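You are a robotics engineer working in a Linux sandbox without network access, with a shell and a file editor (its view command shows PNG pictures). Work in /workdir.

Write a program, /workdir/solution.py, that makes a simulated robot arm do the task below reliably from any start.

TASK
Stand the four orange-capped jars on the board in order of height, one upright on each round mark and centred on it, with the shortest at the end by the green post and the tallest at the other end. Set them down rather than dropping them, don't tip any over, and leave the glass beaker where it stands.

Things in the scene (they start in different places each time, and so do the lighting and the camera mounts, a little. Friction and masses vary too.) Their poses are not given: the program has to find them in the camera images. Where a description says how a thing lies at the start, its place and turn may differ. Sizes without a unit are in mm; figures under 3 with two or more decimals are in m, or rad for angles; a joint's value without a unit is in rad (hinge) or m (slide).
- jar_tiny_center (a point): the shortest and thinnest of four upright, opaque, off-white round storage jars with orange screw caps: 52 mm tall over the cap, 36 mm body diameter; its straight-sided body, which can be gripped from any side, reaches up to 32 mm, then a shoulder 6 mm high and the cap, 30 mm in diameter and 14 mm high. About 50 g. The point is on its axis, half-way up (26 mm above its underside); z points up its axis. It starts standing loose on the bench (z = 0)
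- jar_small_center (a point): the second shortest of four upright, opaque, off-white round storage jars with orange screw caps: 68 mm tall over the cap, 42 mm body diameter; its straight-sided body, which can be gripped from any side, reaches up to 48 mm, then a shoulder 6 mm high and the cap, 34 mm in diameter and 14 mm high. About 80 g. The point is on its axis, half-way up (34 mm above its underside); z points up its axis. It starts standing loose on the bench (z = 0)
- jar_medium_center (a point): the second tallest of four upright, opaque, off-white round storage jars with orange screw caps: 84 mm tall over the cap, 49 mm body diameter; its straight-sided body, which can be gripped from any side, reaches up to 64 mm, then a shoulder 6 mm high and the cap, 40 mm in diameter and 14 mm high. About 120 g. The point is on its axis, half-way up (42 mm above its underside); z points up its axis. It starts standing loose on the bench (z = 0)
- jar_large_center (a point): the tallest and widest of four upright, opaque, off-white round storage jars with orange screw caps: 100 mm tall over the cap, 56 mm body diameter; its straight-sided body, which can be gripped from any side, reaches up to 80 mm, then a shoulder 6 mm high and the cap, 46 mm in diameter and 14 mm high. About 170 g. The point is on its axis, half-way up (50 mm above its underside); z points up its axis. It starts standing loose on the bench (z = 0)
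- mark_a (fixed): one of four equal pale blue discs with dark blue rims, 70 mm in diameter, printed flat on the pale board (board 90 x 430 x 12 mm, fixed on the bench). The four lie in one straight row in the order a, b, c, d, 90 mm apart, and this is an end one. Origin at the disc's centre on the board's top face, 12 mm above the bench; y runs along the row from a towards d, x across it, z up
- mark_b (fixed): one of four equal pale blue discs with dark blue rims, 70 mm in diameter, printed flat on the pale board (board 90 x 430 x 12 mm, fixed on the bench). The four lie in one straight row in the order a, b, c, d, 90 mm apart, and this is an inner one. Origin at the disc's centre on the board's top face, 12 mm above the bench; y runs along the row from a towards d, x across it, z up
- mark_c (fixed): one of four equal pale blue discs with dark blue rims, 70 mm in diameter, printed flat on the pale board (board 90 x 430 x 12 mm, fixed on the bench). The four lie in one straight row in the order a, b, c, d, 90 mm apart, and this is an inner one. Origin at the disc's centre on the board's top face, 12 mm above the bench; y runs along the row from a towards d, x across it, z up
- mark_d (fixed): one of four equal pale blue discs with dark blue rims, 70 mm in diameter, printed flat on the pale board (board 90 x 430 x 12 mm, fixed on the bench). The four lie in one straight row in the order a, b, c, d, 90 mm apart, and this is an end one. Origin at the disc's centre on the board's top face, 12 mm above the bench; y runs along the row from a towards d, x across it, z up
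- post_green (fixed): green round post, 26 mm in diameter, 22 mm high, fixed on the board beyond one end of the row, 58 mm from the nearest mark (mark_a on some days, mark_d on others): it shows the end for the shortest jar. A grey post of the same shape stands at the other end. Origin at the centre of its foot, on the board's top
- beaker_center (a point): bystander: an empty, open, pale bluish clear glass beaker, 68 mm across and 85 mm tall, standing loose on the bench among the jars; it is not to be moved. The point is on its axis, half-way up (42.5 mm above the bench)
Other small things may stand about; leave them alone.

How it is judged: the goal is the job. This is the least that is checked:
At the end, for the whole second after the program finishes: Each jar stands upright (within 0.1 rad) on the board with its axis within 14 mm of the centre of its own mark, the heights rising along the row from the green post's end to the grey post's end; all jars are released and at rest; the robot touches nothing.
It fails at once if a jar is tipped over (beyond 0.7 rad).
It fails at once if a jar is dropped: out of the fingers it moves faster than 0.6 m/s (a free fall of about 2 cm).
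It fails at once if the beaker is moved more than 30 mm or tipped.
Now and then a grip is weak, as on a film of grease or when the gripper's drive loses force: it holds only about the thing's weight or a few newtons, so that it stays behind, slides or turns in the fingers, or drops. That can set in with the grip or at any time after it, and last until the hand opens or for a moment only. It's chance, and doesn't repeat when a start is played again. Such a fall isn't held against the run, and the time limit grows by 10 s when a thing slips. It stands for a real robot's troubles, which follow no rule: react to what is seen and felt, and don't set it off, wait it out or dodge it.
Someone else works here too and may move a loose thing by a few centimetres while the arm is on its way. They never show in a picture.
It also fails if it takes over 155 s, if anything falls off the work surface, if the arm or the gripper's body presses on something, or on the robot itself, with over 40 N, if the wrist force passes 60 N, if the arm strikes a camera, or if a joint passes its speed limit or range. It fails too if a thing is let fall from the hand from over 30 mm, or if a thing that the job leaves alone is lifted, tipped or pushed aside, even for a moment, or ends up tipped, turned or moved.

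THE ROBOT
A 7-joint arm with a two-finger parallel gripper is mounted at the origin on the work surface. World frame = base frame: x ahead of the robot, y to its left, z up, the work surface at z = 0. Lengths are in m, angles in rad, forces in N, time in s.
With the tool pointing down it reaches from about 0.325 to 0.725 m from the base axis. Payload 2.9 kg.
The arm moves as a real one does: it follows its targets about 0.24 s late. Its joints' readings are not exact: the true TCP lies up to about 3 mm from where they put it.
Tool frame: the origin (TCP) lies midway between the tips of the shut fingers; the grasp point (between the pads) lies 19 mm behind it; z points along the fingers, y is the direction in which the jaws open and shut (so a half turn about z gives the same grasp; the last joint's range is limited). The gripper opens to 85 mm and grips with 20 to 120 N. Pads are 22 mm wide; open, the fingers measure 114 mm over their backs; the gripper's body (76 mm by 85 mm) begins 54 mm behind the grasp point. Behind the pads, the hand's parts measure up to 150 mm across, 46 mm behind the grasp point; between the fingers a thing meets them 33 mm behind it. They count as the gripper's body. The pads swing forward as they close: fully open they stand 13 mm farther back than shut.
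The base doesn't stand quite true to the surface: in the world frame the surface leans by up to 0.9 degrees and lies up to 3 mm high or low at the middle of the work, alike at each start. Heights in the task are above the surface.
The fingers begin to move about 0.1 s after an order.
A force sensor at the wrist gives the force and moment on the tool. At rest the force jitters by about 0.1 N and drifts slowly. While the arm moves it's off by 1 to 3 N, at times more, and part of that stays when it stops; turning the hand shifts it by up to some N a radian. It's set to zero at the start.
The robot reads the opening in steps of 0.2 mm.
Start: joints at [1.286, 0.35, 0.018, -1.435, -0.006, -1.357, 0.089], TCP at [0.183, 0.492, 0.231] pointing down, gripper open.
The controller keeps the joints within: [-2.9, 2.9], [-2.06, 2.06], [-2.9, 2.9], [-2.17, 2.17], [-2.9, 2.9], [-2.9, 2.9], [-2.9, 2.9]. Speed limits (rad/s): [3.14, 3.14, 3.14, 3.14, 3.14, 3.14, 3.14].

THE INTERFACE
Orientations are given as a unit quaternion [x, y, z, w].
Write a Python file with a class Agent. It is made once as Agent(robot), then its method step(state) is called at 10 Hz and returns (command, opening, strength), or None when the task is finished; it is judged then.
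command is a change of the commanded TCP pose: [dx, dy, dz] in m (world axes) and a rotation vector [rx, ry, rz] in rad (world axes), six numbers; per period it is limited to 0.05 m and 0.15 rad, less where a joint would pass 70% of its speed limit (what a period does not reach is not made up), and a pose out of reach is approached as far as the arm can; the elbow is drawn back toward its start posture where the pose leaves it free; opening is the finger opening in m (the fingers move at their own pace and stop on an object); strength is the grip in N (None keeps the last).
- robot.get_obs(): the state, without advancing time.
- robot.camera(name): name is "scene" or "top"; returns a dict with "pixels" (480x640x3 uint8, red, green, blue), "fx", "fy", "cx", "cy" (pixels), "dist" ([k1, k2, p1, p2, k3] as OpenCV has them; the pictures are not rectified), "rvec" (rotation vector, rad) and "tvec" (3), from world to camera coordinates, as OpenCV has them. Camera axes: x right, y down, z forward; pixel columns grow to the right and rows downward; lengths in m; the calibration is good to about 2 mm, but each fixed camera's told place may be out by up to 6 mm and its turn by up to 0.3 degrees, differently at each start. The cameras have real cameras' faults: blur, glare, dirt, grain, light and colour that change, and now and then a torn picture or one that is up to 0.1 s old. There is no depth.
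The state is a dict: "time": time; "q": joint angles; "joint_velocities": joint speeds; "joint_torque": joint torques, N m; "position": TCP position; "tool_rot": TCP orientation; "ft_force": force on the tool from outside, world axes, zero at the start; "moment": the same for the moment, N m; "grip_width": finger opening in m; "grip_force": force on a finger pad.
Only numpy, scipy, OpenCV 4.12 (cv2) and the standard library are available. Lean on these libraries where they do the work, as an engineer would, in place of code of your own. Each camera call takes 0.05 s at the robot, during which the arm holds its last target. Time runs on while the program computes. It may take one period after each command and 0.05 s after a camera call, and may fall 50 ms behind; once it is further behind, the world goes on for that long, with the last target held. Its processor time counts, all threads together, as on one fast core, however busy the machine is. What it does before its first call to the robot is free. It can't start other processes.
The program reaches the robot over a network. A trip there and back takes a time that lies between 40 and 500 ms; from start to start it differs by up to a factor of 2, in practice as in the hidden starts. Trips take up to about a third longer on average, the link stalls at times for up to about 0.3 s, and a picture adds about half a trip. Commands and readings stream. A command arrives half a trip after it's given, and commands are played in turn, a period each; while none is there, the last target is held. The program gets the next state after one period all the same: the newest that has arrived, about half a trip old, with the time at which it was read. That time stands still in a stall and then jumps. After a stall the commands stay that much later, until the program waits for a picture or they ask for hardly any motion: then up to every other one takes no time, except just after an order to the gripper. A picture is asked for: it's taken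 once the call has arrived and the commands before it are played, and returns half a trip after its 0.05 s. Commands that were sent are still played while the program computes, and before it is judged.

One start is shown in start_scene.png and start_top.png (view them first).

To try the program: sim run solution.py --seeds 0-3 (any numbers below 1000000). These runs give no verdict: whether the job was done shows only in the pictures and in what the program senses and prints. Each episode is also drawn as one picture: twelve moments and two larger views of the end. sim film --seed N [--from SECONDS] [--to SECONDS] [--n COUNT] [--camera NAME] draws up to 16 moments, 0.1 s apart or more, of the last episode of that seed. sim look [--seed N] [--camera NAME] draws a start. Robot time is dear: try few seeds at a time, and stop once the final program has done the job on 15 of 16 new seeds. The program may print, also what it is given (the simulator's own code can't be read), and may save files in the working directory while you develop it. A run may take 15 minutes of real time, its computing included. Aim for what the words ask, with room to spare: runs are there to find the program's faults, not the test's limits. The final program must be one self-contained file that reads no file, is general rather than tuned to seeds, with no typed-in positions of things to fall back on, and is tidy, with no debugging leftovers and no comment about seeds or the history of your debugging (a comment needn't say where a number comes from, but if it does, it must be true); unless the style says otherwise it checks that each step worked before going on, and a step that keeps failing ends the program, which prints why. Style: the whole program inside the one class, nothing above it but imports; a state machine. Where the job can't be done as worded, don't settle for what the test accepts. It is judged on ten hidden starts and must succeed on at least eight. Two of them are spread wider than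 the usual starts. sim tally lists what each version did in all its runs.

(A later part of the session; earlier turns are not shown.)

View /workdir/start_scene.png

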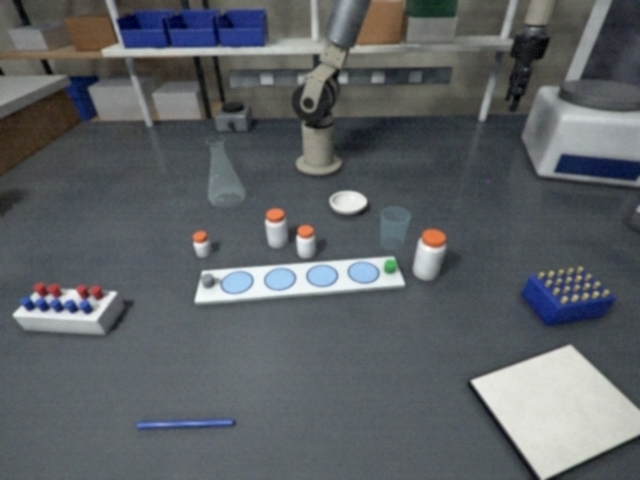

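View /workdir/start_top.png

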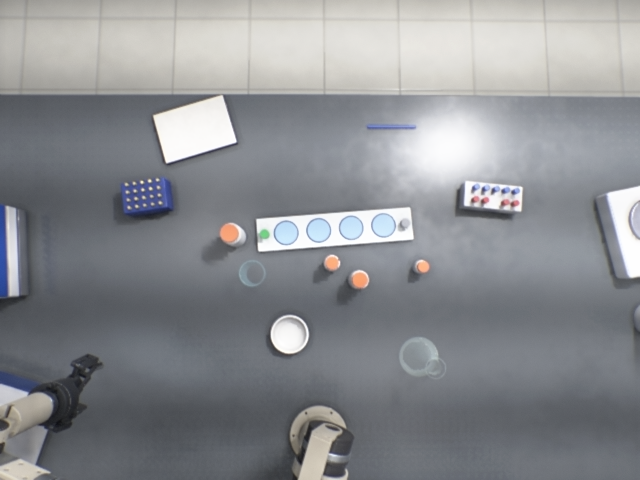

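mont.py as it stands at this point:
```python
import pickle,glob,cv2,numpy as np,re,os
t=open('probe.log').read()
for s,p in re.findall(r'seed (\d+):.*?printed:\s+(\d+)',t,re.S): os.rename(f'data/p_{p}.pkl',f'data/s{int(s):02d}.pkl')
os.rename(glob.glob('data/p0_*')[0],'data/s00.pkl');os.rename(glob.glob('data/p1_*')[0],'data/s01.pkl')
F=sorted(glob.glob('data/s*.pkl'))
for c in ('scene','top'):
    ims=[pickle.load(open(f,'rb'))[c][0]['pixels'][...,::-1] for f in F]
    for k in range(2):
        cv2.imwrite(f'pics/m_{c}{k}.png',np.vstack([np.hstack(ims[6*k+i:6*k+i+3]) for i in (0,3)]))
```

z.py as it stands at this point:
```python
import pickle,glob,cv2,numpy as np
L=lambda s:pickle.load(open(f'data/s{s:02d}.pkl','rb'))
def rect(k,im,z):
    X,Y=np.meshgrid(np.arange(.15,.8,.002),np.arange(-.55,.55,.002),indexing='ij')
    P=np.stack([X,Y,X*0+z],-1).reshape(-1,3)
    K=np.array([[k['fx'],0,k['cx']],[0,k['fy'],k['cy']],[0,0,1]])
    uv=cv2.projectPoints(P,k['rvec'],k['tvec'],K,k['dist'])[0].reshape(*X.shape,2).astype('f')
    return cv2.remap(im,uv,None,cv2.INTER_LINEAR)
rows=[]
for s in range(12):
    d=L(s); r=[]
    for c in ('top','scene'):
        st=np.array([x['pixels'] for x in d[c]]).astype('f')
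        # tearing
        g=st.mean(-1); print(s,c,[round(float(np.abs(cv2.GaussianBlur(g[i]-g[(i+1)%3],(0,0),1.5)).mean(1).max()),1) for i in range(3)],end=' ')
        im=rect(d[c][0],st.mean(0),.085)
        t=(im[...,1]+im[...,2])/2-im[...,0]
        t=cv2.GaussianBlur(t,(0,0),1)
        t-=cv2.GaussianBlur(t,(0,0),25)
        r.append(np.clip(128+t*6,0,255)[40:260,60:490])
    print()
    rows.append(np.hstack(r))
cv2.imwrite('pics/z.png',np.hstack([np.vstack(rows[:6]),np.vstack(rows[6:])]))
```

```bash
cd /workdir; cat > solution.py <<'E'
import itertools
from collections import deque

import cv2
import numpy as np
from scipy.ndimage import map_coordinates
from scipy.optimize import least_squares
from scipy.spatial.transform import Rotation


class Agent:
    """Stands four jars on their marks in order of height.

    A state machine, one method `_on_<state>` for each state. A jar goes through

        survey > approach > recheck > descend > grip > lift > carry > lower
               > unload > release > withdraw > survey

    A step that fails leads by way of `withdraw` to a new survey, which also
    checks the jars already placed. A pose is [x, y, z, yaw] of the TCP with the
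    tool pointing down. Jars are numbered 0 (shortest) to 3, and so are their marks.
    """

    # The things (m).
    NAMES = ("tiny", "small", "medium", "large")
    HEIGHT = (0.052, 0.068, 0.084, 0.100)
    BODY = (0.036, 0.042, 0.049, 0.056)
    CAP = (0.030, 0.034, 0.040, 0.046)
    CAP_HEIGHT = 0.014
    BOARD_HALF = (0.215, 0.045)
    BOARD_TOP = 0.012
    MARK_ALONG = (-0.135, -0.045, 0.045, 0.135)
    MARK_RADIUS = 0.035
    POST_ALONG, POST_RADIUS, POST_HEIGHT = 0.193, 0.013, 0.022
    BEAKER_RADIUS, BEAKER_HEIGHT = 0.034, 0.085

    # Vision. Pictures are rectified onto a level grid that covers the arm's reach.
    CAMERAS = ("top", "scene")
    PIXEL_SIGMA = {"top": 0.4, "scene": 0.6}
    GRID_ORIGIN, GRID_STEP, GRID_SIZE = (0.1, -0.6), 0.002, (350, 600)
    SEARCH_RADII = (0.27, 0.78)
    FRAMES = 3

    # Motion (m, rad, s, N).
    PERIOD = 0.1
    REACH = (0.335, 0.715)
    WRIST_RANGE = 2.4       # hand's yaw, either way from the radial direction
    TRAVEL_Z = 0.19         # TCP of the empty hand
    HOVER = 0.055           # TCP above the cap, which leaves the cap in view
    GRIP_DEPTH = 0.041      # TCP below the cap's top: pads on the body, palm clear
    LOW_CARRY = 0.060       # jar's foot: a jar that slips out has only a short fall
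    HIGH_CARRY = 0.135      # jar's foot: clears everything on the bench and the board
    TRAVEL_SPEED, CARRY_SPEED, TURN_SPEED = 0.35, 0.17, 0.9
    MAX_OPENING, GRIP_FORCE = 0.085, 25.0
    TOUCH_FORCE, BUMP_FORCE = 3.0, 10.0

    # Checks.
    CENTRED, ACCEPTABLE = 0.006, 0.010
    MAX_FAILURES = 4
    TIME_LIMIT, CYCLE_TIME = 155.0, 30.0

    def __init__(self, robot):
        cv2.setNumThreads(1)
        self.robot = robot
        self.state, self.entered = "start", 0.0
        self.obs = None
        self.history = deque(maxlen=3)      # (time, pose, width) of the latest readings
        self.opening = self.MAX_OPENING
        self.path = deque()
        self.target = self.target_rot = self.home = None
        self.idle = 0                       # periods since the path ran out
        self.failures = {}

        self.told = {}                      # camera models as the robot tells them
        self.camera_error = np.zeros((2, 6))
        self.plane = np.zeros(3)            # bench height at the work's middle, and slopes
        self.board = None                   # x, y, direction from the green to the grey post
        self.mark_pixels = []               # (camera, mark, pixel)
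        self.sightings = []                 # jars seen by both cameras, kept for calibration
        self.handovers = []                 # (sighting, pose) at a pick and at its placing
        self.last_handover = None
        self.jars = [None] * 4              # latest sighting of each jar
        self.caps = {}                      # cap blobs of the latest survey
        self.beaker = None
        self.clutter = []

        self.jar = self.pick = self.place = None
        self.held_width = self.rest_force = self.touch_z = None
        self.slipped = False

    def step(self, state):
        self.obs = state
        if not self.history or state["time"] > self.history[-1][0]:
            self.history.append((state["time"], self._pose(), state["grip_width"]))
        getattr(self, "_on_" + self.state)()
        if self.state == "finished":
            return None
        return self._next_command(), self.opening, self.GRIP_FORCE

    # ------------------------------------------------------------------ states

    def _on_start(self):
        self.home = self._pose()
        self._enter("survey")

    def _on_survey(self):
        """With the arm out of the way: find everything and choose the next jar."""
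        problem = self._survey()
        if problem:
            self._count_failure("survey", problem)
            return
        self.failures.pop("survey", None)
        errors = [np.linalg.norm(self.jars[j]["xy"] - self._mark(j)) for j in range(4)]
        time_to_polish = self.obs["time"] < self.TIME_LIMIT - self.CYCLE_TIME
        todo = ([j for j in range(4) if errors[j] > self.ACCEPTABLE]
                or [j for j in range(4) if errors[j] > self.CENTRED and time_to_polish])
        if not todo:
            self._finish("Done. Jars off their marks by (mm): "
                         + ", ".join(f"{1000 * e:.1f}" for e in errors))
            return
        plans = {j: self._plan_jar(j) for j in todo}
        self.jar = max(todo, key=lambda j: (min(plans[j][0], 0.012), j))
        room, self.pick, self.place = plans[self.jar]
        if room < 0.002:
            self._count_failure("planning", "no room for the hand at any jar or its mark")
            return
        self.opening = self._open_width(self.jar)
        hover = self._at(self.pick, self.pick[2] + self.GRIP_DEPTH + self.HOVER)
        above = self._at(self.pick, max(self.TRAVEL_Z, hover[2]))
        self._move("approach", self._swing(self._pose(), above) + [(hover, 0.12)])

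    def _on_approach(self):
        if self._arrived():
            self._enter("recheck")

    def _on_recheck(self):
        """Just above the jar: make sure that nothing was moved on the way here."""
        problem = self._changes()
        if problem:
            self._retry("recheck", problem)
            return
        self.rest_force = self.obs["ft_force"]
        rim = self._at(self.pick, self.pick[2] + self.GRIP_DEPTH + 0.005)
        self._move("descend", [(rim, 0.08), (self.pick, 0.03)])

    def _on_descend(self):
        if np.linalg.norm(self.obs["ft_force"] - self.rest_force) > self.BUMP_FORCE:
            self._retry("descend", "the hand met something on the way down")
        elif self._arrived():
            if np.linalg.norm(self._pose()[:3] - self.pick[:3]) > 0.006:
                self._retry("descend", "the hand did not reach the jar")
                return
            self.pick = self._pose()
            self.opening = 0.0
            self._enter("grip")

    def _on_grip(self):
        width = self.obs["grip_width"]
        closed = width < self._open_width(self.jar) - 0.005 and self._fingers_still()
        if not closed and self._elapsed() < 3.0:
            return
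        if abs(width - self.BODY[self.jar]) > 0.004:
            self._let_go("grip", f"the fingers stopped at {1000 * width:.0f} mm")
            return
        self.held_width, self.slipped = width, False
        self._move("lift", [(self._at(self.pick, self._carry_z(self.LOW_CARRY)), 0.08)])

    def _on_lift(self):
        if not self._still_held() or not self._arrived():
            return
        if self.slipped:
            self.place = self.pick
            self._start_lowering()
        else:
            self._move("carry", self._plan_carry())

    def _on_carry(self):
        if self._still_held() and self._arrived():
            self._start_lowering()

    def _on_lower(self):
        """Down until the wrist feels the jar stand."""
        if not self._still_held():
            return
        push = self.obs["ft_force"][2] - self.rest_force[2]
        if push > self.TOUCH_FORCE:
            self.touch_z = self._pose()[2]
            self.path.clear()
            self.path.append(self._at(self.target, self.touch_z))
            self._enter("unload")
        elif self._arrived():
            self._let_go("lower", "no contact was felt under the jar")
        else:
            self.rest_force = self.rest_force + [0, 0, 0.1 * push]

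    def _on_unload(self):
        if self._arrived():
            if not self.slipped and abs(self.touch_z - self.place[2]) < 0.008:
                self.last_handover = (self.jar, self.jars[self.jar], self.pick, self._pose())
            self.opening = self._open_width(self.jar)
            self._enter("release")
            self._count_failure(f"placing jar {self.jar}", None)

    def _on_release(self):
        if self.obs["grip_width"] > self.opening - 0.004:
            self._withdraw()
        elif self._elapsed() > 4.0:
            self._finish("Giving up: the fingers do not open.")

    def _on_withdraw(self):
        if self._arrived():
            self._enter("survey")

    # ------------------------------------------------------------- transitions

    def _enter(self, state):
        if self.state != "finished":
            self.state, self.entered, self.idle = state, self.obs["time"], 0

    def _elapsed(self):
        return self.obs["time"] - self.entered

    def _finish(self, message):
        print(message)
        self._enter("finished")

    def _count_failure(self, step, why):
        self.failures[step] = self.failures.get(step, 0) + 1
        if why:
            print(f"{self.obs['time']:.1f} s, {step}: {why}")

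    def _retry(self, step, why):
        self._count_failure(f"{step} of the {self.NAMES[self.jar]} jar", why)
        self._withdraw()

    def _let_go(self, step, why):
        self._count_failure(f"{step} of the {self.NAMES[self.jar]} jar", why)
        self.path.clear()
        self.opening = self._open_width(self.jar)
        self._enter("release")

    def _withdraw(self):
        """Straight up, clear of the jar, and back to the start pose."""
        here = self.target if self.path else self._pose()
        clear = self._at(here, here[2] + self.GRIP_DEPTH)
        above = self._at(here, max(self.TRAVEL_Z + 0.02, clear[2]))
        self._move("withdraw", [(clear, 0.1), (above, 0.2)] + self._swing(above, self.home))

    def _start_lowering(self):
        self.rest_force = self.obs["ft_force"]
        z = self.place[2]
        hang = self.GRIP_DEPTH if self.slipped else 0.022
        self._move("lower", [(self._at(self.place, z + hang), 0.08),
                             (self._at(self.place, z + 0.007), 0.014),
                             (self._at(self.place, z - 0.012), 0.006)])

    def _still_held(self):
        """Watches the opening: it narrows as a jar slides down to its cap, or out."""
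        width = self.obs["grip_width"]
        if width < self.CAP[self.jar] - 0.006:
            self._let_go("hold", "the jar slipped out of the fingers")
            return False
        self.slipped = self.slipped or width < self.held_width - 0.002
        return True

    # ------------------------------------------------------------------ motion

    def _pose(self):
        x, y, z = self.obs["position"]
        axis = Rotation.from_quat(self.obs["tool_rot"]).apply([1, 0, 0])
        azimuth = np.arctan2(y, x)
        turn = (np.arctan2(axis[1], axis[0]) - azimuth + np.pi) % (2 * np.pi) - np.pi
        return np.array([x, y, z, azimuth + turn])

    @staticmethod
    def _at(pose, z):
        return np.array([pose[0], pose[1], z, pose[3]])

    def _swing(self, start, end):
        """Legs of an arc round the base."""
        ends = np.array([[np.hypot(*p[:2]), np.arctan2(p[1], p[0]), p[2], p[3]]
                         for p in (start, end)])
        return [(np.array([r * np.cos(a), r * np.sin(a), z, yaw]), self.TRAVEL_SPEED)
                for r, a, z, yaw in np.linspace(ends[0], ends[1], 9)[1:]]

    def _move(self, state, legs):
        """Enters a state and starts along the legs (pose, speed), with rounded corners."""
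        if not self.path:
            self.target = self._pose()
            self.target_rot = Rotation.from_quat(self.obs["tool_rot"])
        poses, times = [self.target], [0.0]
        for pose, speed in legs:
            change = pose - poses[-1]
            times.append(times[-1] + max(np.linalg.norm(change[:3]) / speed,
                                         abs(change[3]) / self.TURN_SPEED, 1e-3))
            poses.append(pose)
        ticks = np.arange(-2, np.ceil(times[-1] / self.PERIOD) + 4) * self.PERIOD
        self.path = deque(np.column_stack(
            [np.convolve(np.interp(ticks, times, column), np.ones(4) / 4, "valid")
             for column in np.transpose(poses)]))
        self._enter(state)

    def _next_command(self):
        if not self.path:
            self.idle += 1
            return np.zeros(6)
        pose = self.path.popleft()
        rot = Rotation.from_euler("xz", [np.pi, pose[3]])
        command = np.r_[pose[:3] - self.target[:3], (rot * self.target_rot.inv()).as_rotvec()]
        self.target, self.target_rot, self.idle = pose, rot, 0
        return command

    def _arrived(self):
        """The path is played out and the arm has come to rest."""
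        if self.path or self.idle < 3:
            return False
        (then, before, _), (now, pose, _) = self.history[-2], self.history[-1]
        resting = np.linalg.norm(pose[:3] - before[:3]) < 0.004 * (now - then)
        close = np.linalg.norm(pose[:3] - self.target[:3]) < 0.002
        return (resting and (close or self.idle > 12)) or self.idle > 30

    def _fingers_still(self):
        return np.ptp([width for _, _, width in self.history]) < 0.0005

    # ---------------------------------------------------------------- planning

    def _bench(self, xy):
        return self.plane[0] + self.plane[1] * (xy[0] - 0.45) + self.plane[2] * xy[1]

    def _on_board(self, along, across=0.0):
        c, s = np.cos(self.board[2]), np.sin(self.board[2])
        return self.board[:2] + [c * along - s * across, s * along + c * across]

    def _mark(self, jar):
        return self._on_board(self.MARK_ALONG[jar])

    def _support(self, xy):
        """Height above the bench of what a jar at xy stands on."""
        c, s = np.cos(self.board[2]), np.sin(self.board[2])
        dx, dy = xy - self.board[:2]
        inside = np.all(np.abs([c * dx + s * dy, c * dy - s * dx]) < self.BOARD_HALF)
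        return self.BOARD_TOP if inside else 0.0

    def _open_width(self, jar):
        return min(self.MAX_OPENING, self.BODY[jar] + 0.036)

    def _carry_z(self, foot):
        return self._bench(self.pick) + foot + self.HEIGHT[self.jar] - self.GRIP_DEPTH

    def _obstacles(self, jar=None):
        """Upright cylinders (x, y, radius, top): all known things but this jar."""
        things = [(seen["xy"], self.BODY[j] / 2, seen["foot"] + self.HEIGHT[j])
                  for j, seen in enumerate(self.jars) if j != jar]
        things += [(self._on_board(along), self.POST_RADIUS, self.BOARD_TOP + self.POST_HEIGHT)
                   for along in (-self.POST_ALONG, self.POST_ALONG)]
        things.append((self.beaker, self.BEAKER_RADIUS + 0.003, self.BEAKER_HEIGHT))
        return np.array([[*xy, radius, top + self._bench(xy)] for xy, radius, top in things])

    @staticmethod
    def _hand_room(poses, gap, obstacles):
        """For each pose, the level distance from the hand to the nearest obstacle."""
        x, y, z, yaw = np.atleast_2d(poses).T[:, :, None]
        dx, dy = obstacles[:, 0] - x, obstacles[:, 1] - y
        along = np.abs(dx * np.cos(yaw) + dy * np.sin(yaw))
        across = np.abs(dy * np.cos(yaw) - dx * np.sin(yaw))
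        room = np.ones_like(along)
        # Pads, links, knuckles and body as boxes: height above the TCP, half sizes.
        for height, half_x, half_y in ((0.0, 0.014, gap / 2 + 0.015),
                                       (0.038, 0.02, gap / 2 + 0.028),
                                       (0.055, 0.02, 0.075), (0.073, 0.043, 0.075)):
            distance = np.hypot(np.maximum(along - half_x, 0), np.maximum(across - half_y, 0))
            level = obstacles[:, 3] + 0.008 > z + height
            room = np.where(level, np.minimum(room, distance - obstacles[:, 2]), room)
        return room.min(axis=1)

    def _best_pose(self, jar, xy, foot, liked_yaw):
        """The hand's pose round a jar: with room to spare, else near the liked yaw."""
        z = self._bench(xy) + foot + self.HEIGHT[jar] - self.GRIP_DEPTH
        yaws = liked_yaw + np.radians(np.arange(-180, 181, 5))
        yaws = yaws[np.abs(yaws - np.arctan2(xy[1], xy[0])) < self.WRIST_RANGE]
        poses = np.array([[*xy, z, yaw] for yaw in yaws])
        room = self._hand_room(poses, self._open_width(jar), self._obstacles(jar))
        best = np.argmax(np.minimum(room, 0.035) - 0.004 * np.abs(yaws - liked_yaw))
        return room[best], poses[best]

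    def _plan_jar(self, jar):
        """(least room, pick pose, place pose); the jaws open across the row if they can."""
        seen, mark = self.jars[jar], self._mark(jar)
        azimuth = np.arctan2(mark[1], mark[0])
        row = azimuth + (self.board[2] - azimuth + np.pi / 2) % np.pi - np.pi / 2
        pick_room, pick = self._best_pose(jar, seen["xy"], seen["foot"], row)
        place_room, place = self._best_pose(jar, mark, self.BOARD_TOP, pick[3])
        others = self._obstacles(jar)
        free = np.linalg.norm(others[:, :2] - mark, axis=1) - others[:, 2] - self.BODY[jar] / 2
        return min(pick_room, place_room, free.min()), pick, place

    def _plan_carry(self):
        """Legs to above the mark: round other things and low if there is room, else high."""
        start = self._at(self.pick, self._carry_z(self.LOW_CARRY))
        end = self._at(self.place, start[2])
        obstacles = np.vstack([self._obstacles(self.jar), *self.clutter])
        span = end[:2] - start[:2]
        side = np.array([-span[1], span[0]]) / max(np.linalg.norm(span), 1e-6)
        share = np.linspace(0, 1, 41)
        routes = []
        for first, second in itertools.product(np.linspace(-0.14, 0.14, 15), repeat=2):
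            for knee in (0.1, 0.3):
                route = start + np.outer(share, end - start)
                route[:, :2] += np.outer(
                    np.interp(share, [0, knee, 1 - knee, 1], [0, first, second, 0]), side)
                radii = np.hypot(route[:, 0], route[:, 1])
                if (radii.min() < min(self.REACH[0], *radii[[0, -1]] - 0.005)
                        or radii.max() > max(self.REACH[1], *radii[[0, -1]] + 0.005)):
                    continue
                apart = np.linalg.norm(route[:, None, :2] - obstacles[:, :2], axis=2)
                room = np.minimum((apart - obstacles[:, 2]).min(axis=1) - self.BODY[self.jar] / 2,
                                  self._hand_room(route, self.BODY[self.jar], obstacles))
                steps = np.linalg.norm(np.diff(route[:, :2], axis=0), axis=1)
                crowding = np.maximum(1 - room[1:] / 0.07, 0) ** 2
                tight = room.min() < max(0.012, min(0.03, *room[[0, -1]] - 0.004))
                routes.append((tight, steps @ (1 + 8 * crowding), route))
        if routes:
            tight, _, route = min(routes, key=lambda r: r[:2])
        else:
            tight, route = True, [start] + [pose for pose, _ in self._swing(start, end)]
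        if not tight:
            return [(pose, self.CARRY_SPEED) for pose in route]
        high = [self._at(pose, self._carry_z(self.HIGH_CARRY)) for pose in route]
        return [(high[0], 0.08)] + [(pose, self.CARRY_SPEED) for pose in high[1:]] + [(end, 0.08)]

    # ----------------------------------------------------------------- cameras

    def _look(self, camera):
        """The median of a few frames, which is rid of tears and of much grain and flicker."""
        shots = [self.robot.camera(camera) for _ in range(self.FRAMES)]
        shot = shots[-1]
        rot = cv2.Rodrigues(np.asarray(shot["rvec"], float))[0]
        matrix = np.array([[shot["fx"], 0, shot["cx"]], [0, shot["fy"], shot["cy"]], [0, 0, 1]])
        self.told[camera] = (matrix, np.asarray(shot["dist"], float), rot, -rot.T @ shot["tvec"])
        frames = np.array([s["pixels"] for s in shots])
        return (frames.sum(axis=0, dtype=np.float32) - frames.min(axis=0)
                - frames.max(axis=0)) / (self.FRAMES - 2)

    def _model(self, camera):
        """Corrected camera: matrix, distortion, rotation from the world, place."""
        matrix, dist, rot, place = self.told[camera]
        error = self.camera_error[self.CAMERAS.index(camera)]
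        return matrix, dist, cv2.Rodrigues(error[:3])[0] @ rot, place + error[3:]

    def _project(self, camera, points):
        """Pixels of points given as (x, y, height above the bench)."""
        matrix, dist, rot, place = self._model(camera)
        points = np.array(points, float).reshape(-1, 3)
        points[:, 2] += self._bench(points.T)
        return cv2.projectPoints(points, rot, -rot @ place, matrix, dist)[0][:, 0]

    def _backproject(self, camera, pixel, height):
        matrix, dist, rot, place = self._model(camera)
        ray = rot.T @ np.r_[cv2.undistortPoints(np.array([[pixel]], float), matrix, dist)[0, 0], 1]
        reach = (self._bench(place) + height - place[2]) / (ray[2] - self.plane[1:] @ ray[:2])
        return place[:2] + reach * ray[:2]

    def _rectify(self, camera, image, height):
        """The picture on the grid (rows along x, columns along y) at a height above the bench."""
        matrix, dist, rot, place = self._model(camera)
        corner = np.r_[self.GRID_ORIGIN, self._bench(self.GRID_ORIGIN) + height]
        to_ray = rot @ np.column_stack([self.GRID_STEP * np.array([0, 1, self.plane[2]]),
                                        self.GRID_STEP * np.array([1, 0, self.plane[1]]),
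                                        corner - place])
        maps = cv2.initUndistortRectifyMap(matrix, dist, np.linalg.inv(to_ray), np.eye(3),
                                           self.GRID_SIZE[::-1], cv2.CV_32FC1)
        return cv2.remap(image, *maps, cv2.INTER_LINEAR, borderMode=cv2.BORDER_REPLICATE)

    def _grid_xy(self, cell):
        return self.GRID_ORIGIN + self.GRID_STEP * np.asarray(cell, float)

    def _in_search(self, xy):
        radius = np.hypot(xy[0], xy[1])
        return (radius > self.SEARCH_RADII[0]) & (radius < self.SEARCH_RADII[1]) & (xy[0] > 0.1)

    def _kernel_radii(self, radius):
        axis = np.arange(-round(radius / self.GRID_STEP), round(radius / self.GRID_STEP) + 1)
        return self.GRID_STEP * np.hypot(*np.meshgrid(axis, axis))

    def _outline(self, camera, xy, radius, bottom, top):
        """Outline in the picture of an upright cylinder."""
        angles = np.linspace(0, 2 * np.pi, 20, endpoint=False)
        ring = xy + radius * np.column_stack([np.cos(angles), np.sin(angles)])
        points = np.column_stack([np.vstack([ring, ring]), np.repeat([bottom, top], len(ring))])
        return cv2.convexHull(self._project(camera, points).astype(np.float32))

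    def _paint_board(self, camera, image, margin):
        """Sets the board with its posts to zero in a picture."""
        corners = [[*self._on_board(a * (self.BOARD_HALF[0] + margin),
                                    b * (self.BOARD_HALF[1] + margin)), z]
                   for a in (-1, 1) for b in (-1, 1) for z in (0, 2 * self.BOARD_TOP)]
        cv2.fillConvexPoly(image, cv2.convexHull(np.int32(self._project(camera, corners))), 0)

    @staticmethod
    def _above_background(channel, size=61):
        """A channel less its local median."""
        offset = 128 if channel.min() < 0 else 0
        coarse = np.clip(channel + offset + 0.5, 0, 255).astype(np.uint8)
        background = cv2.medianBlur(coarse, size).astype(np.float32) - offset
        return channel - cv2.blur(background, (15, 15))

    # -------------------------------------------------------------- perception

    def _survey(self):
        """Updates the model of the scene. Returns what could not be found, if anything."""
        images = {camera: self._look(camera) for camera in self.CAMERAS}
        if self.board is None:
            if not self._find_board(images):
                return "the board with its green post was not found"
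            self._calibrate()
        self.caps = {camera: self._find_caps(camera, images[camera]) for camera in self.CAMERAS}
        found = self._match_jars()
        missing = [name for name, seen in zip(self.NAMES, found) if seen is None]
        if missing:
            return "not seen standing: the " + " and the ".join(missing) + " jar"
        self._learn(found)
        beaker = self._find_beaker(images)
        if beaker is not None:
            self.beaker = beaker
        if self.beaker is None:
            return "the beaker was not found"
        self.clutter = self._find_clutter(images["top"])
        return None

    def _mark_map(self, camera, image):
        """How well each cell of the grid matches a mark, or at least a mark's rim."""
        red = cv2.GaussianBlur(self._rectify(camera, image[..., 0], self.BOARD_TOP), (0, 0), 0.8)
        radii = self._kernel_radii(0.044)
        window = (radii < 0.043).astype(np.float32)
        rim = np.exp(-0.5 * ((radii - self.MARK_RADIUS + 0.0015) / 0.0025) ** 2)
        disc = np.clip((self.MARK_RADIUS - radii) / 0.004 + 0.5, 0, 1)
        red = red.astype(float)
        mean = cv2.filter2D(red, -1, window / window.sum())
        spread = np.sqrt(np.maximum(cv2.filter2D(red ** 2, -1, window / window.sum())
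                                    - mean ** 2, 0) + 1)
        scores = []
        for pattern in (-rim, -disc - 0.6 * rim):
            pattern = window * (pattern - np.average(pattern, weights=window))
            pattern /= np.sqrt(np.sum(pattern ** 2) * window.sum())
            scores.append(cv2.filter2D(red, -1, pattern) / spread)
        return np.maximum(*scores).astype(np.float32)

    def _find_board(self, images):
        """Finds the row of marks, its green end, and each mark's pixel in each camera."""
        maps = {camera: self._mark_map(camera, image) for camera, image in images.items()}
        both = sum(cv2.GaussianBlur(cv2.dilate(m, np.ones((7, 7))), (0, 0), 2)
                   for m in maps.values())
        peaks = np.argwhere(both == cv2.dilate(both, np.ones((21, 21))))
        peaks = peaks[np.argsort(-both[tuple(peaks.T)])[:12]]
        along = np.array(self.MARK_ALONG) / self.GRID_STEP
        rows = []
        for a, b in itertools.combinations(peaks, 2):
            length = np.linalg.norm(b - a)
            for i, k in itertools.combinations(range(4), 2):
                if abs(length - (along[k] - along[i])) < 6:
                    cells = a + np.outer(along - along[i], (b - a) / length)
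                    rows.append((map_coordinates(both, cells.T, order=1).sum(), cells))
        if not rows:
            return False
        cells = max(rows, key=lambda row: row[0])[1]
        centres = self._grid_xy(cells)
        unit = (centres[3] - centres[0]) / np.linalg.norm(centres[3] - centres[0])

        green = np.zeros(2)
        for camera, image in images.items():
            excess = image[..., 1] - np.maximum(image[..., 0], image[..., 2])
            excess = cv2.dilate(cv2.blur(excess, (5, 5)), np.ones((9, 9)))
            posts = [[*(centres.mean(axis=0) + side * self.POST_ALONG * unit),
                      self.BOARD_TOP + self.POST_HEIGHT] for side in (-1, 1)]
            green += map_coordinates(excess, self._project(camera, posts).T[::-1], order=1)
        if abs(green[0] - green[1]) < 12:
            return False
        if green[1] > green[0]:
            cells, unit = cells[::-1], -unit

        pixels = []
        for (camera, score), (mark, cell) in itertools.product(maps.items(), enumerate(cells)):
            patch = cv2.getRectSubPix(score, (25, 25), (float(cell[1]), float(cell[0])))
            if patch.max() > 0.55:
                weight = np.maximum(patch - 0.85 * patch.max(), 0)
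                offset = np.indices(patch.shape).reshape(2, -1) @ weight.ravel() / weight.sum() - 12
                point = [*self._grid_xy(cell + offset), self.BOARD_TOP]
                pixels.append((camera, mark, self._project(camera, point)[0]))
        if len({mark for _, mark, _ in pixels}) < 3:
            return False
        self.mark_pixels = pixels
        self.board = np.r_[centres.mean(axis=0), np.arctan2(unit[1], unit[0])]
        return True

    def _find_caps(self, camera, image):
        """Round orange blobs, as (pixel, area)."""
        image = cv2.GaussianBlur(image, (0, 0), 0.7)
        orange = self._above_background(image[..., 0] - image[..., 2])
        yellow = self._above_background(image[..., 1] - image[..., 2])
        smooth = cv2.GaussianBlur(orange, (0, 0), 2)
        peaks = np.argwhere((smooth == cv2.dilate(smooth, np.ones((9, 9)))) & (smooth > 8))
        caps = []
        for v, u in peaks[np.argsort(-smooth[tuple(peaks.T)])]:
            if (any(np.hypot(*(pixel - (u, v))) < np.sqrt(area / np.pi) for pixel, area in caps)
                    or not self._in_search(self._backproject(camera, (u, v), 0.07))):
                continue
            patch = cv2.resize(cv2.getRectSubPix(orange, (51, 51), (float(u), float(v))),
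                               None, fx=3, fy=3, interpolation=cv2.INTER_LINEAR)
            contours = cv2.findContours(np.uint8(patch > 0.42 * smooth[v, u]),
                                        cv2.RETR_EXTERNAL, cv2.CHAIN_APPROX_SIMPLE)[0]
            for contour in contours:
                if cv2.pointPolygonTest(contour, (76, 76), False) < 0 or len(contour) < 5:
                    continue
                hull = cv2.convexHull(contour)
                moments = cv2.moments(hull)
                fill = cv2.contourArea(contour) / (np.pi * cv2.minEnclosingCircle(hull)[1] ** 2)
                hue = yellow[v - 2:v + 3, u - 2:u + 3].mean() / smooth[v, u]
                if 35 < moments["m00"] / 9 < 800 and fill > 0.55 and hue > 0.1:
                    centre = np.array([moments["m10"], moments["m01"]]) / moments["m00"]
                    caps.append(((centre - 76) / 3 + (u, v), moments["m00"] / 9))
        return caps

    def _cap_level(self, jar, foot):
        return foot + self.HEIGHT[jar] - self.CAP_HEIGHT / 2

    def _cap_outline(self, camera, seen):
        top = seen["foot"] + self.HEIGHT[seen["jar"]]
        return self._outline(camera, seen["xy"], self.CAP[seen["jar"]] / 2,
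                             top - self.CAP_HEIGHT, top)

    def _locate(self, seen):
        """Sets a sighting's place from its pixels; returns how far the cameras disagree."""
        level = self._cap_level(seen["jar"], seen["foot"])
        places = [self._backproject(camera, pixel, level) for camera, pixel in seen["pixels"].items()]
        weights = [{"top": (1, 1), "scene": (0.2, 0.6)}[camera] for camera in seen["pixels"]]
        seen["xy"] = np.average(places, axis=0, weights=weights)
        return np.linalg.norm(places[0] - places[-1])

    def _jar_options(self, jar):
        """The likeliest ways to explain a jar by a blob in one or both pictures, with costs."""
        options = [(30.0, set(), None)]
        choices = [[None] + [(camera, i) for i in range(len(self.caps[camera]))]
                   for camera in self.CAMERAS]
        for pair in itertools.product(*choices):
            blobs = [blob for blob in pair if blob]
            for foot in (0.0, self.BOARD_TOP) if blobs else ():
                seen = {"jar": jar, "foot": foot,
                        "pixels": {camera: self.caps[camera][i][0] for camera, i in blobs}}
                apart = self._locate(seen)
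                if apart > 0.02 or self._support(seen["xy"]) != foot:
                    continue
                cost = (apart / 0.005) ** 2 + 10 * (2 - len(blobs))
                for camera, i in blobs:
                    ratio = self.caps[camera][i][1] / cv2.contourArea(self._cap_outline(camera, seen))
                    cost += (np.log(ratio) / 0.15) ** 2
                if self.jars[jar] is not None:
                    moved = min(np.linalg.norm(seen["xy"] - xy)
                                for xy in (self.jars[jar]["xy"], self._mark(jar)))
                    cost += min((moved / 0.02) ** 2, 6)
                options.append((cost, set(blobs), seen))
        return sorted((o for o in options if o[0] <= 30), key=lambda o: o[0])[:6] + options[:1]

    def _match_jars(self):
        """A sighting (or None) for each jar, such that no blob and no place is used twice."""
        def consistent(choice):
            return not any(a[1] & b[1] or (a[2] and b[2] and
                                           np.linalg.norm(a[2]["xy"] - b[2]["xy"]) < 0.035)
                           for a, b in itertools.combinations(choice, 2))

        choices = sorted(itertools.product(*[self._jar_options(j) for j in range(4)]),
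                         key=lambda choice: sum(option[0] for option in choice))
        found = [option[2] for option in next(filter(consistent, choices))]
        standing = [seen for seen in found if seen]
        for seen in standing:
            if len(seen["pixels"]) == 2 and self._hidden(seen, standing):
                del seen["pixels"]["scene"]
        return found

    def _hidden(self, seen, others):
        """Whether another jar covers a part of this jar's cap in the scene camera."""
        eye, cap = self._model("scene")[3][:2], self._cap_outline("scene", seen)
        for other in others:
            if np.linalg.norm(other["xy"] - eye) < np.linalg.norm(seen["xy"] - eye):
                front = self._outline("scene", other["xy"], self.BODY[other["jar"]] / 2, other["foot"],
                                      other["foot"] + self.HEIGHT[other["jar"]])
                if cv2.intersectConvexConvex(cap, front)[0] > 0.15 * cv2.contourArea(cap):
                    return True
        return False

    def _learn(self, found):
        """Takes new sightings into the model and refines the calibration with them."""
        for jar, seen in enumerate(found):
            old = self.jars[jar]
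            if old is None or np.linalg.norm(seen["xy"] - old["xy"]) > 0.005:
                self.sightings.append(seen)
        if self.last_handover:
            jar, before, pick, place = self.last_handover
            if np.linalg.norm(found[jar]["xy"] - place[:2]) < 0.02:
                self.handovers.append((before, pick, found[jar], place))
            self.last_handover = None
        self._calibrate()
        self.jars = found
        for seen in found:
            self._locate(seen)

    def _calibrate(self):
        """Bundle adjustment of the cameras' mounts, the bench's lean and the board.

        The cameras are tied to the arm by the jars it has moved: the fingers centre
        a jar between them and keep its offset along the pads.
        """
        pairs = [seen for handover in self.handovers for seen in handover[::2]]
        jars = list({id(seen): seen for seen in self.sightings + pairs}.values())
        sigma = np.r_[([0.0025] * 3 + [0.003] * 3) * 2, 0.002, 0.007, 0.007]

        def residuals(values):
            self.camera_error = values[:12].reshape(2, 6)
            self.plane, self.board = values[12:15], values[15:18]
            for seen, xy in zip(jars, values[18:].reshape(-1, 2)):
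                seen["xy"] = xy
            out = [values[:15] / sigma]
            for camera in self.CAMERAS:
                rows = [[*self._mark(mark), self.BOARD_TOP, *pixel]
                        for name, mark, pixel in self.mark_pixels if name == camera]
                rows += [[*seen["xy"], self._cap_level(seen["jar"], seen["foot"]),
                          *seen["pixels"][camera]] for seen in jars if camera in seen["pixels"]]
                if rows:
                    rows = np.array(rows)
                    error = self._project(camera, rows[:, :3]) - rows[:, 3:]
                    out.append(error.ravel() / self.PIXEL_SIGMA[camera])
            for before, pick, after, place in self.handovers:
                taken, left = (self._in_hand(seen["xy"], pose)
                               for seen, pose in ((before, pick), (after, place)))
                out.append([(left[0] - taken[0]) / 0.002, left[1] / 0.0015])
            return np.concatenate(out)

        guess = np.concatenate([self.camera_error.ravel(), self.plane, self.board]
                               + [seen["xy"] for seen in jars])
        fit = least_squares(residuals, guess, x_scale=0.003, loss="soft_l1", f_scale=2.0,
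                            ftol=1e-4, max_nfev=12)
        residuals(fit.x)

    @staticmethod
    def _in_hand(xy, pose):
        """A point's offset from the TCP: along the pads, and along the jaws' travel."""
        dx, dy = xy - pose[:2]
        c, s = np.cos(pose[3]), np.sin(pose[3])
        return c * dx + s * dy, c * dy - s * dx

    def _beaker_map(self, camera, image):
        """How well each cell matches the beaker: a bluish ring from above, a tube from the side."""
        red, green, blue = cv2.split(cv2.GaussianBlur(image, (0, 0), 1.0))
        teal = self._above_background(np.minimum(green, blue) - red)
        teal -= np.maximum(self._above_background(blue - green) - 10, 0)
        teal = np.clip(teal / 8, 0, 1)
        self._paint_board(camera, teal, 0.003)
        radii = self._kernel_radii(0.056)
        outside = (radii > 0.044) & (radii < 0.056)
        if camera == "top":
            inside, heights = np.abs(radii - self.BEAKER_RADIUS + 0.001) < 0.003, [1.0]
        else:
            inside, heights = radii < self.BEAKER_RADIUS, [0.0, 0.5, 1.0]
        kernel = inside / inside.sum() - outside / outside.sum()
        stack = np.mean([self._rectify(camera, teal, h * self.BEAKER_HEIGHT) for h in heights], axis=0)
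        return cv2.filter2D(stack, -1, kernel)

    def _find_beaker(self, images):
        score = sum(self._beaker_map(camera, image) for camera, image in images.items())
        cells = np.moveaxis(np.indices(self.GRID_SIZE), 0, -1)
        score[~self._in_search(np.moveaxis(self._grid_xy(cells), -1, 0))] = 0
        cell = np.unravel_index(np.argmax(score), score.shape)
        self.beaker_score = score
        return self._grid_xy(cell) if score[cell] > 0.35 else None

    def _find_clutter(self, image):
        """Other bright or coloured things seen from above, as cylinders for routes to avoid."""
        image = cv2.GaussianBlur(image, (0, 0), 1.5)
        light = self._above_background(image.mean(axis=2))
        colour = self._above_background(image[..., 0] - image[..., 2])
        mask = np.uint8((light > 30) | (np.abs(colour) > 40))
        self._paint_board("top", mask, 0.015)
        for x, y, radius, top in self._obstacles():
            outline = self._outline("top", np.array([x, y]), radius + 0.015, 0.0, top)
            cv2.fillConvexPoly(mask, np.int32(outline), 0)
        mask = cv2.morphologyEx(mask, cv2.MORPH_OPEN, np.ones((4, 4)))
        things = []
        for contour in cv2.findContours(self._rectify("top", mask, 0.03), cv2.RETR_EXTERNAL,
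                                        cv2.CHAIN_APPROX_SIMPLE)[0]:
            centre, radius = cv2.minEnclosingCircle(contour)
            xy, radius = self._grid_xy(centre[::-1]), radius * self.GRID_STEP
            if 0.008 < radius < 0.11 and np.hypot(*xy) > 0.2:
                things.append([*xy, radius, self.HEIGHT[-1]])
        return things

    def _changes(self):
        """Compares the scene camera's view with the survey's. Returns what has moved, if any."""
        image = self._look("scene")
        caps = self._find_caps("scene", image)
        seen = self.jars[self.jar]
        if "scene" in seen["pixels"] and not any(
                np.linalg.norm(pixel - seen["pixels"]["scene"]) < 2.0 for pixel, _ in caps):
            return "the jar is no longer where it was"
        expected = [self._project("scene", [*s["xy"], self._cap_level(s["jar"], s["foot"])])[0]
                    for s in self.jars] + [pixel for pixel, _ in self.caps["scene"]]
        for pixel, area in caps:
            if area > 70 and np.linalg.norm(expected - pixel, axis=1).min() > 5.0:
                return "a jar has been moved"
        beaker = self._find_beaker({"scene": image})
        if beaker is not None and 0.02 < np.linalg.norm(beaker - self.beaker) < 0.08:
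            return "the beaker has been moved"
        return None
E
cat > off.py <<'E'
import pickle,glob,cv2,numpy as np,sys,time
from solution import Agent
np.set_printoptions(precision=1,suppress=True,linewidth=170)
class R:
    def __init__(s,d): s.d=d;s.i=0
    def camera(s,c): s.i+=1; return s.d[c][s.i%3]
ims=[]
for f in sorted(glob.glob(sys.argv[1] if len(sys.argv)>1 else 'data/s*.pkl')):
    d=pickle.load(open(f,'rb')); a=Agent(R(d)); t=time.process_time()
    p=a._survey(); t=time.process_time()-t
    print(f,p,'t=%.2f'%t,'marks',len(a.mark_pixels),'caps',{c:len(v) for c,v in a.caps.items()},'plane',a.plane*1e3,'cam',a.camera_error[:,3:].ravel()*1e3)
    if p: continue
    o=[]
    for s in a.jars:
        ra=[ [ar for px,ar in a.caps[c] if px is s['pixels'][c]][0]/cv2.contourArea(a._cap_outline(c,s)) for c in s['pixels']]
        o.append('%s %.1f %s'%(np.round(s['xy']*1e3).astype(int),a._locate(s)*1e3,' '.join('%.2f'%r for r in ra)))
    print('   ',' | '.join(o))
    im={c:a._look(c) for c in a.CAMERAS}
    def sc(ii):
        b=a._find_beaker(ii); S=a.beaker_score.copy(); m=S.max(); c=np.unravel_index(S.argmax(),S.shape); cv2.circle(S,(int(c[1]),int(c[0])),35,0,-1); return '%.2f/%.2f %s'%(m,S.max(),(a._grid_xy(c)-a.beaker)*1e3)
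    print('    beaker',sc(im),' top',sc({'top':im['top']}),' scene',sc({'scene':im['scene']}))
    v=np.uint8(im['top'][...,::-1]).copy()
    for x,y,r,t in list(a._obstacles())+a.clutter: cv2.polylines(v,[np.int32(a._outline('top',np.array([x,y]),r,0.02,0.02))],True,(0,0,255))
    o=[]
    for j in (3,2,1,0):
        a.jar=j; room,a.pick,a.place=a._plan_jar(j); t=time.process_time(); legs=a._plan_carry(); P=np.array([l[0] for l in legs]); hi=np.ptp(P[:,2])>.02
        o.append('%.0f yaw %.0f %.0f %s %.2fs'%(room*1e3,np.degrees(a.pick[3]),np.degrees(a.place[3]),'HIGH' if hi else 'low',time.process_time()-t))
        P[:,2]=.02; cv2.polylines(v,[np.int32(a._project('top',P[:,:3]))],False,(255,0,255) if hi else (0,160,0))
        a.jars[j]=dict(a.jars[j],xy=a._mark(j),foot=.012)
    print('   ',' | '.join(o))
    ims.append(v[90:390,80:560])
while len(ims)%4: ims.append(ims[0]*0)
cv2.imwrite('pics/z.png',np.vstack([np.hstack(ims[i:i+4]) for i in range(0,len(ims),4)]))
E
OMP_NUM_THREADS=1 python3 off.py
```

View /workdir/pics/z.png

```text
data/s00.pkl None t=0.43 marks 8 caps {'top': 4, 'scene': 5} plane [ 0.3 -9.7  5.8] cam [ 1.1 -2.9 -1.2 -1.1  2.9  0.5]
    [508 400] 2.6 1.04 0.84 | [478  89] 2.4 1.05 0.86 | [423 145] 1.5 1.00 0.89 | [ 410 -398] 1.1 1.05 0.84
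    beaker 1.39/0.57 [0. 0.]  top 0.96/0.48 [-2.  0.]  scene 0.44/0.23 [0. 0.]
    17 yaw -85 -85 low 0.11s | 34 yaw 110 120 low 0.11s | 36 yaw 5 -60 low 0.11s | 27 yaw 95 95 low 0.07s
data/s01.pkl None t=0.34 marks 8 caps {'top': 4, 'scene': 9} plane [ 2.6 -8.1  7.7] cam [-2.6 -0.8 -1.1  2.6  0.8 -5. ]
    [398 219] 1.2 1.04 1.03 | [ 448 -289] 2.1 1.12 0.99 | [543 140] 3.0 1.03 0.90 | [424  94] 1.2 1.01 0.93
    beaker 1.32/0.48 [0. 0.]  top 0.80/0.45 [0. 0.]  scene 0.52/0.25 [-4.  0.]
    17 yaw -99 -99 low 0.06s | 38 yaw -99 -99 low 0.05s | 44 yaw 81 81 HIGH 0.05s | 27 yaw 81 81 low 0.06s
data/s02.pkl None t=0.30 marks 8 caps {'top': 4, 'scene': 10} plane [ 1.  -2.6  8.9] cam [-2.8  0.8 -3.1  2.8 -0.8  0.6]
    [575  31] 2.2 1.02 0.88 | [419 245] 1.8 1.08 0.97 | [ 439 -208] 1.7 1.05 0.96 | [ 379 -281] 1.8 1.04 0.94
    beaker 1.22/0.25 [0. 0.]  top 0.71/0.15 [ 0. -2.]  scene 0.51/0.27 [0. 0.]
    17 yaw 61 61 low 0.05s | 37 yaw 61 61 low 0.05s | 37 yaw 71 71 HIGH 0.06s | 27 yaw 61 61 low 0.05s
data/s03.pkl None t=0.28 marks 8 caps {'top': 4, 'scene': 6} plane [ 0.6 -1.2  2.7] cam [-0.3  1.5 -1.3  0.3 -1.5 -0.1]
    [ 461 -360] 1.0 1.07 1.02 | [550  70] 1.8 1.07 0.93 | [ 514 -111] 1.4 1.03 0.97 | [439  63] 0.5 1.01 0.88
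    beaker 1.30/0.45 [0. 0.]  top 0.77/0.42 [0. 0.]  scene 0.53/0.28 [-4.  4.]
    17 yaw 125 145 low 0.06s | 38 yaw -85 -85 low 0.05s | 34 yaw 5 -60 low 0.05s | 27 yaw -85 -85 low 0.04s
data/s04.pkl None t=0.33 marks 8 caps {'top': 4, 'scene': 6} plane [ 1.8 -9.   2.3] cam [ 0.7  0.   0.7 -0.7 -0.  -6.3]
    [ 434 -223] 0.4 1.08 0.92 | [511 231] 4.4 1.06 0.86 | [ 559 -181] 2.7 1.07 0.84 | [523 -76] 1.2 0.99 0.98
    beaker 1.38/0.44 [0. 0.]  top 0.92/0.37 [-2. -2.]  scene 0.48/0.30 [-2.  6.]
    17 yaw -71 -71 low 0.09s | 38 yaw -71 -71 low 0.07s | 32 yaw -46 -46 low 0.09s | 27 yaw 109 109 low 0.08s
data/s05.pkl None t=0.32 marks 8 caps {'top': 4, 'scene': 7} plane [  1.4 -11.1   6. ] cam [ 0.3 -0.2 -0.1 -0.4  0.2 -3.1]
    [410 266] 0.0 0.92 | [ 505 -146] 2.1 1.12 0.91 | [453 -31] 1.9 1.08 0.88 | [425 347] 1.7 1.14 0.85
    beaker 1.32/0.55 [0. 0.]  top 0.91/0.47 [0. 2.]  scene 0.44/0.25 [ 6. -2.]
    17 yaw 85 85 low 0.05s | 38 yaw 85 85 low 0.07s | 44 yaw -95 -95 low 0.06s | 27 yaw -95 -95 low 0.06s
data/s06.pkl None t=0.43 marks 8 caps {'top': 4, 'scene': 7} plane [ 1.6 -4.9 -0.4] cam [ 0.7  0.6 -1.1 -0.7 -0.6 -2.5]
    [559  85] 2.7 1.04 0.96 | [548 201] 2.5 1.02 0.95 | [ 544 -264] 2.2 1.12 0.90 | [ 433 -312] 0.7 1.04 0.90
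    beaker 1.27/0.45 [0. 0.]  top 0.92/0.40 [0. 2.]  scene 0.38/0.30 [28. -2.]
    17 yaw 82 82 low 0.09s | 38 yaw 82 82 low 0.07s | 33 yaw 52 67 HIGH 0.05s | 27 yaw -3 77 low 0.06s
data/s07.pkl None t=0.35 marks 8 caps {'top': 4, 'scene': 7} plane [ 1.1 -3.7  2.6] cam [-0.3  0.9 -0.4  0.3 -0.9 -2. ]
    [398 260] 0.9 1.07 1.05 | [ 446 -286] 1.1 1.04 0.99 | [334 404] 1.4 1.03 1.00 | [ 550 -107] 0.8 1.00 0.94
    beaker 1.31/0.41 [0. 0.]  top 0.87/0.41 [0. 0.]  scene 0.44/0.28 [0. 0.]
    17 yaw 91 91 low 0.07s | 38 yaw 91 91 low 0.09s | 44 yaw -89 -89 low 0.08s | 27 yaw -89 -89 low 0.09s
data/s08.pkl None t=0.32 marks 8 caps {'top': 4, 'scene': 6} plane [ 0.5 -7.8  3.1] cam [ 0.2  0.7 -2.8 -0.3 -0.7  1.5]
    [465 138] 3.1 1.04 0.95 | [402 316] 1.4 1.07 0.99 | [ 358 -359] 1.7 1.06 1.14 | [ 381 -252] 1.5 1.02 1.06
    beaker 1.28/0.21 [0. 0.]  top 0.83/0.05 [0. 0.]  scene 0.45/0.26 [ 4. -2.]
    17 yaw 75 75 low 0.08s | 38 yaw 75 75 low 0.08s | 44 yaw 75 75 low 0.07s | 27 yaw 75 75 low 0.08s
data/s09.pkl None t=0.38 marks 8 caps {'top': 4, 'scene': 6} plane [ 1.6 -5.4  6.1] cam [-3.3  0.1 -2.3  3.3 -0.1 -1.3]
    [497  68] 5.3 1.00 0.88 | [ 493 -244] 2.3 1.12 0.91 | [ 502 -118] 3.0 1.04 0.90 | [ 358 -374] 3.1 1.19 0.93
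    beaker 1.09/0.26 [0. 0.]  top 0.65/0.24 [0. 0.]  scene 0.44/0.27 [-6.  2.]
    17 yaw -79 -79 low 0.06s | 38 yaw -79 -79 low 0.06s | 44 yaw -79 -79 low 0.05s | 27 yaw -79 -79 low 0.08s
data/s10.pkl None t=0.41 marks 8 caps {'top': 4, 'scene': 9} plane [ 1.  -6.6  5.8] cam [-0.1  1.4 -0.5  0.  -1.3 -1.9]
    [511 209] 2.3 1.03 0.87 | [ 505 -136] 2.8 1.09 0.89 | [509 109] 3.9 1.03 0.84 | [398 306] 1.9 0.97 0.85
    beaker 1.38/0.43 [0. 0.]  top 0.90/0.40 [0. 0.]  scene 0.49/0.26 [ 0. -2.]
    17 yaw -95 -90 low 0.10s | 37 yaw 75 75 low 0.10s | 35 yaw -15 -80 low 0.10s | 27 yaw 75 75 low 0.08s
data/s11.pkl None t=0.43 marks 6 caps {'top': 5, 'scene': 9} plane [ 0.2 -7.3  2.7] cam [-0.1 -0.6  0.2  0.   0.6 -0.6]
    [ 458 -357] 2.4 1.24 0.91 | [446 377] 2.1 1.23 0.93 | [498 146] 3.1 1.48 0.87 | [425  66] 4.5 0.92 0.86
    beaker 0.87/0.25 [0. 0.]  top 0.65/0.22 [0. 0.]  scene 0.25/0.12 [ 2. -6.]
    17 yaw 48 48 low 0.07s | 38 yaw 48 48 low 0.10s | 44 yaw 48 48 low 0.10s | 27 yaw 48 48 HIGH 0.09s
```

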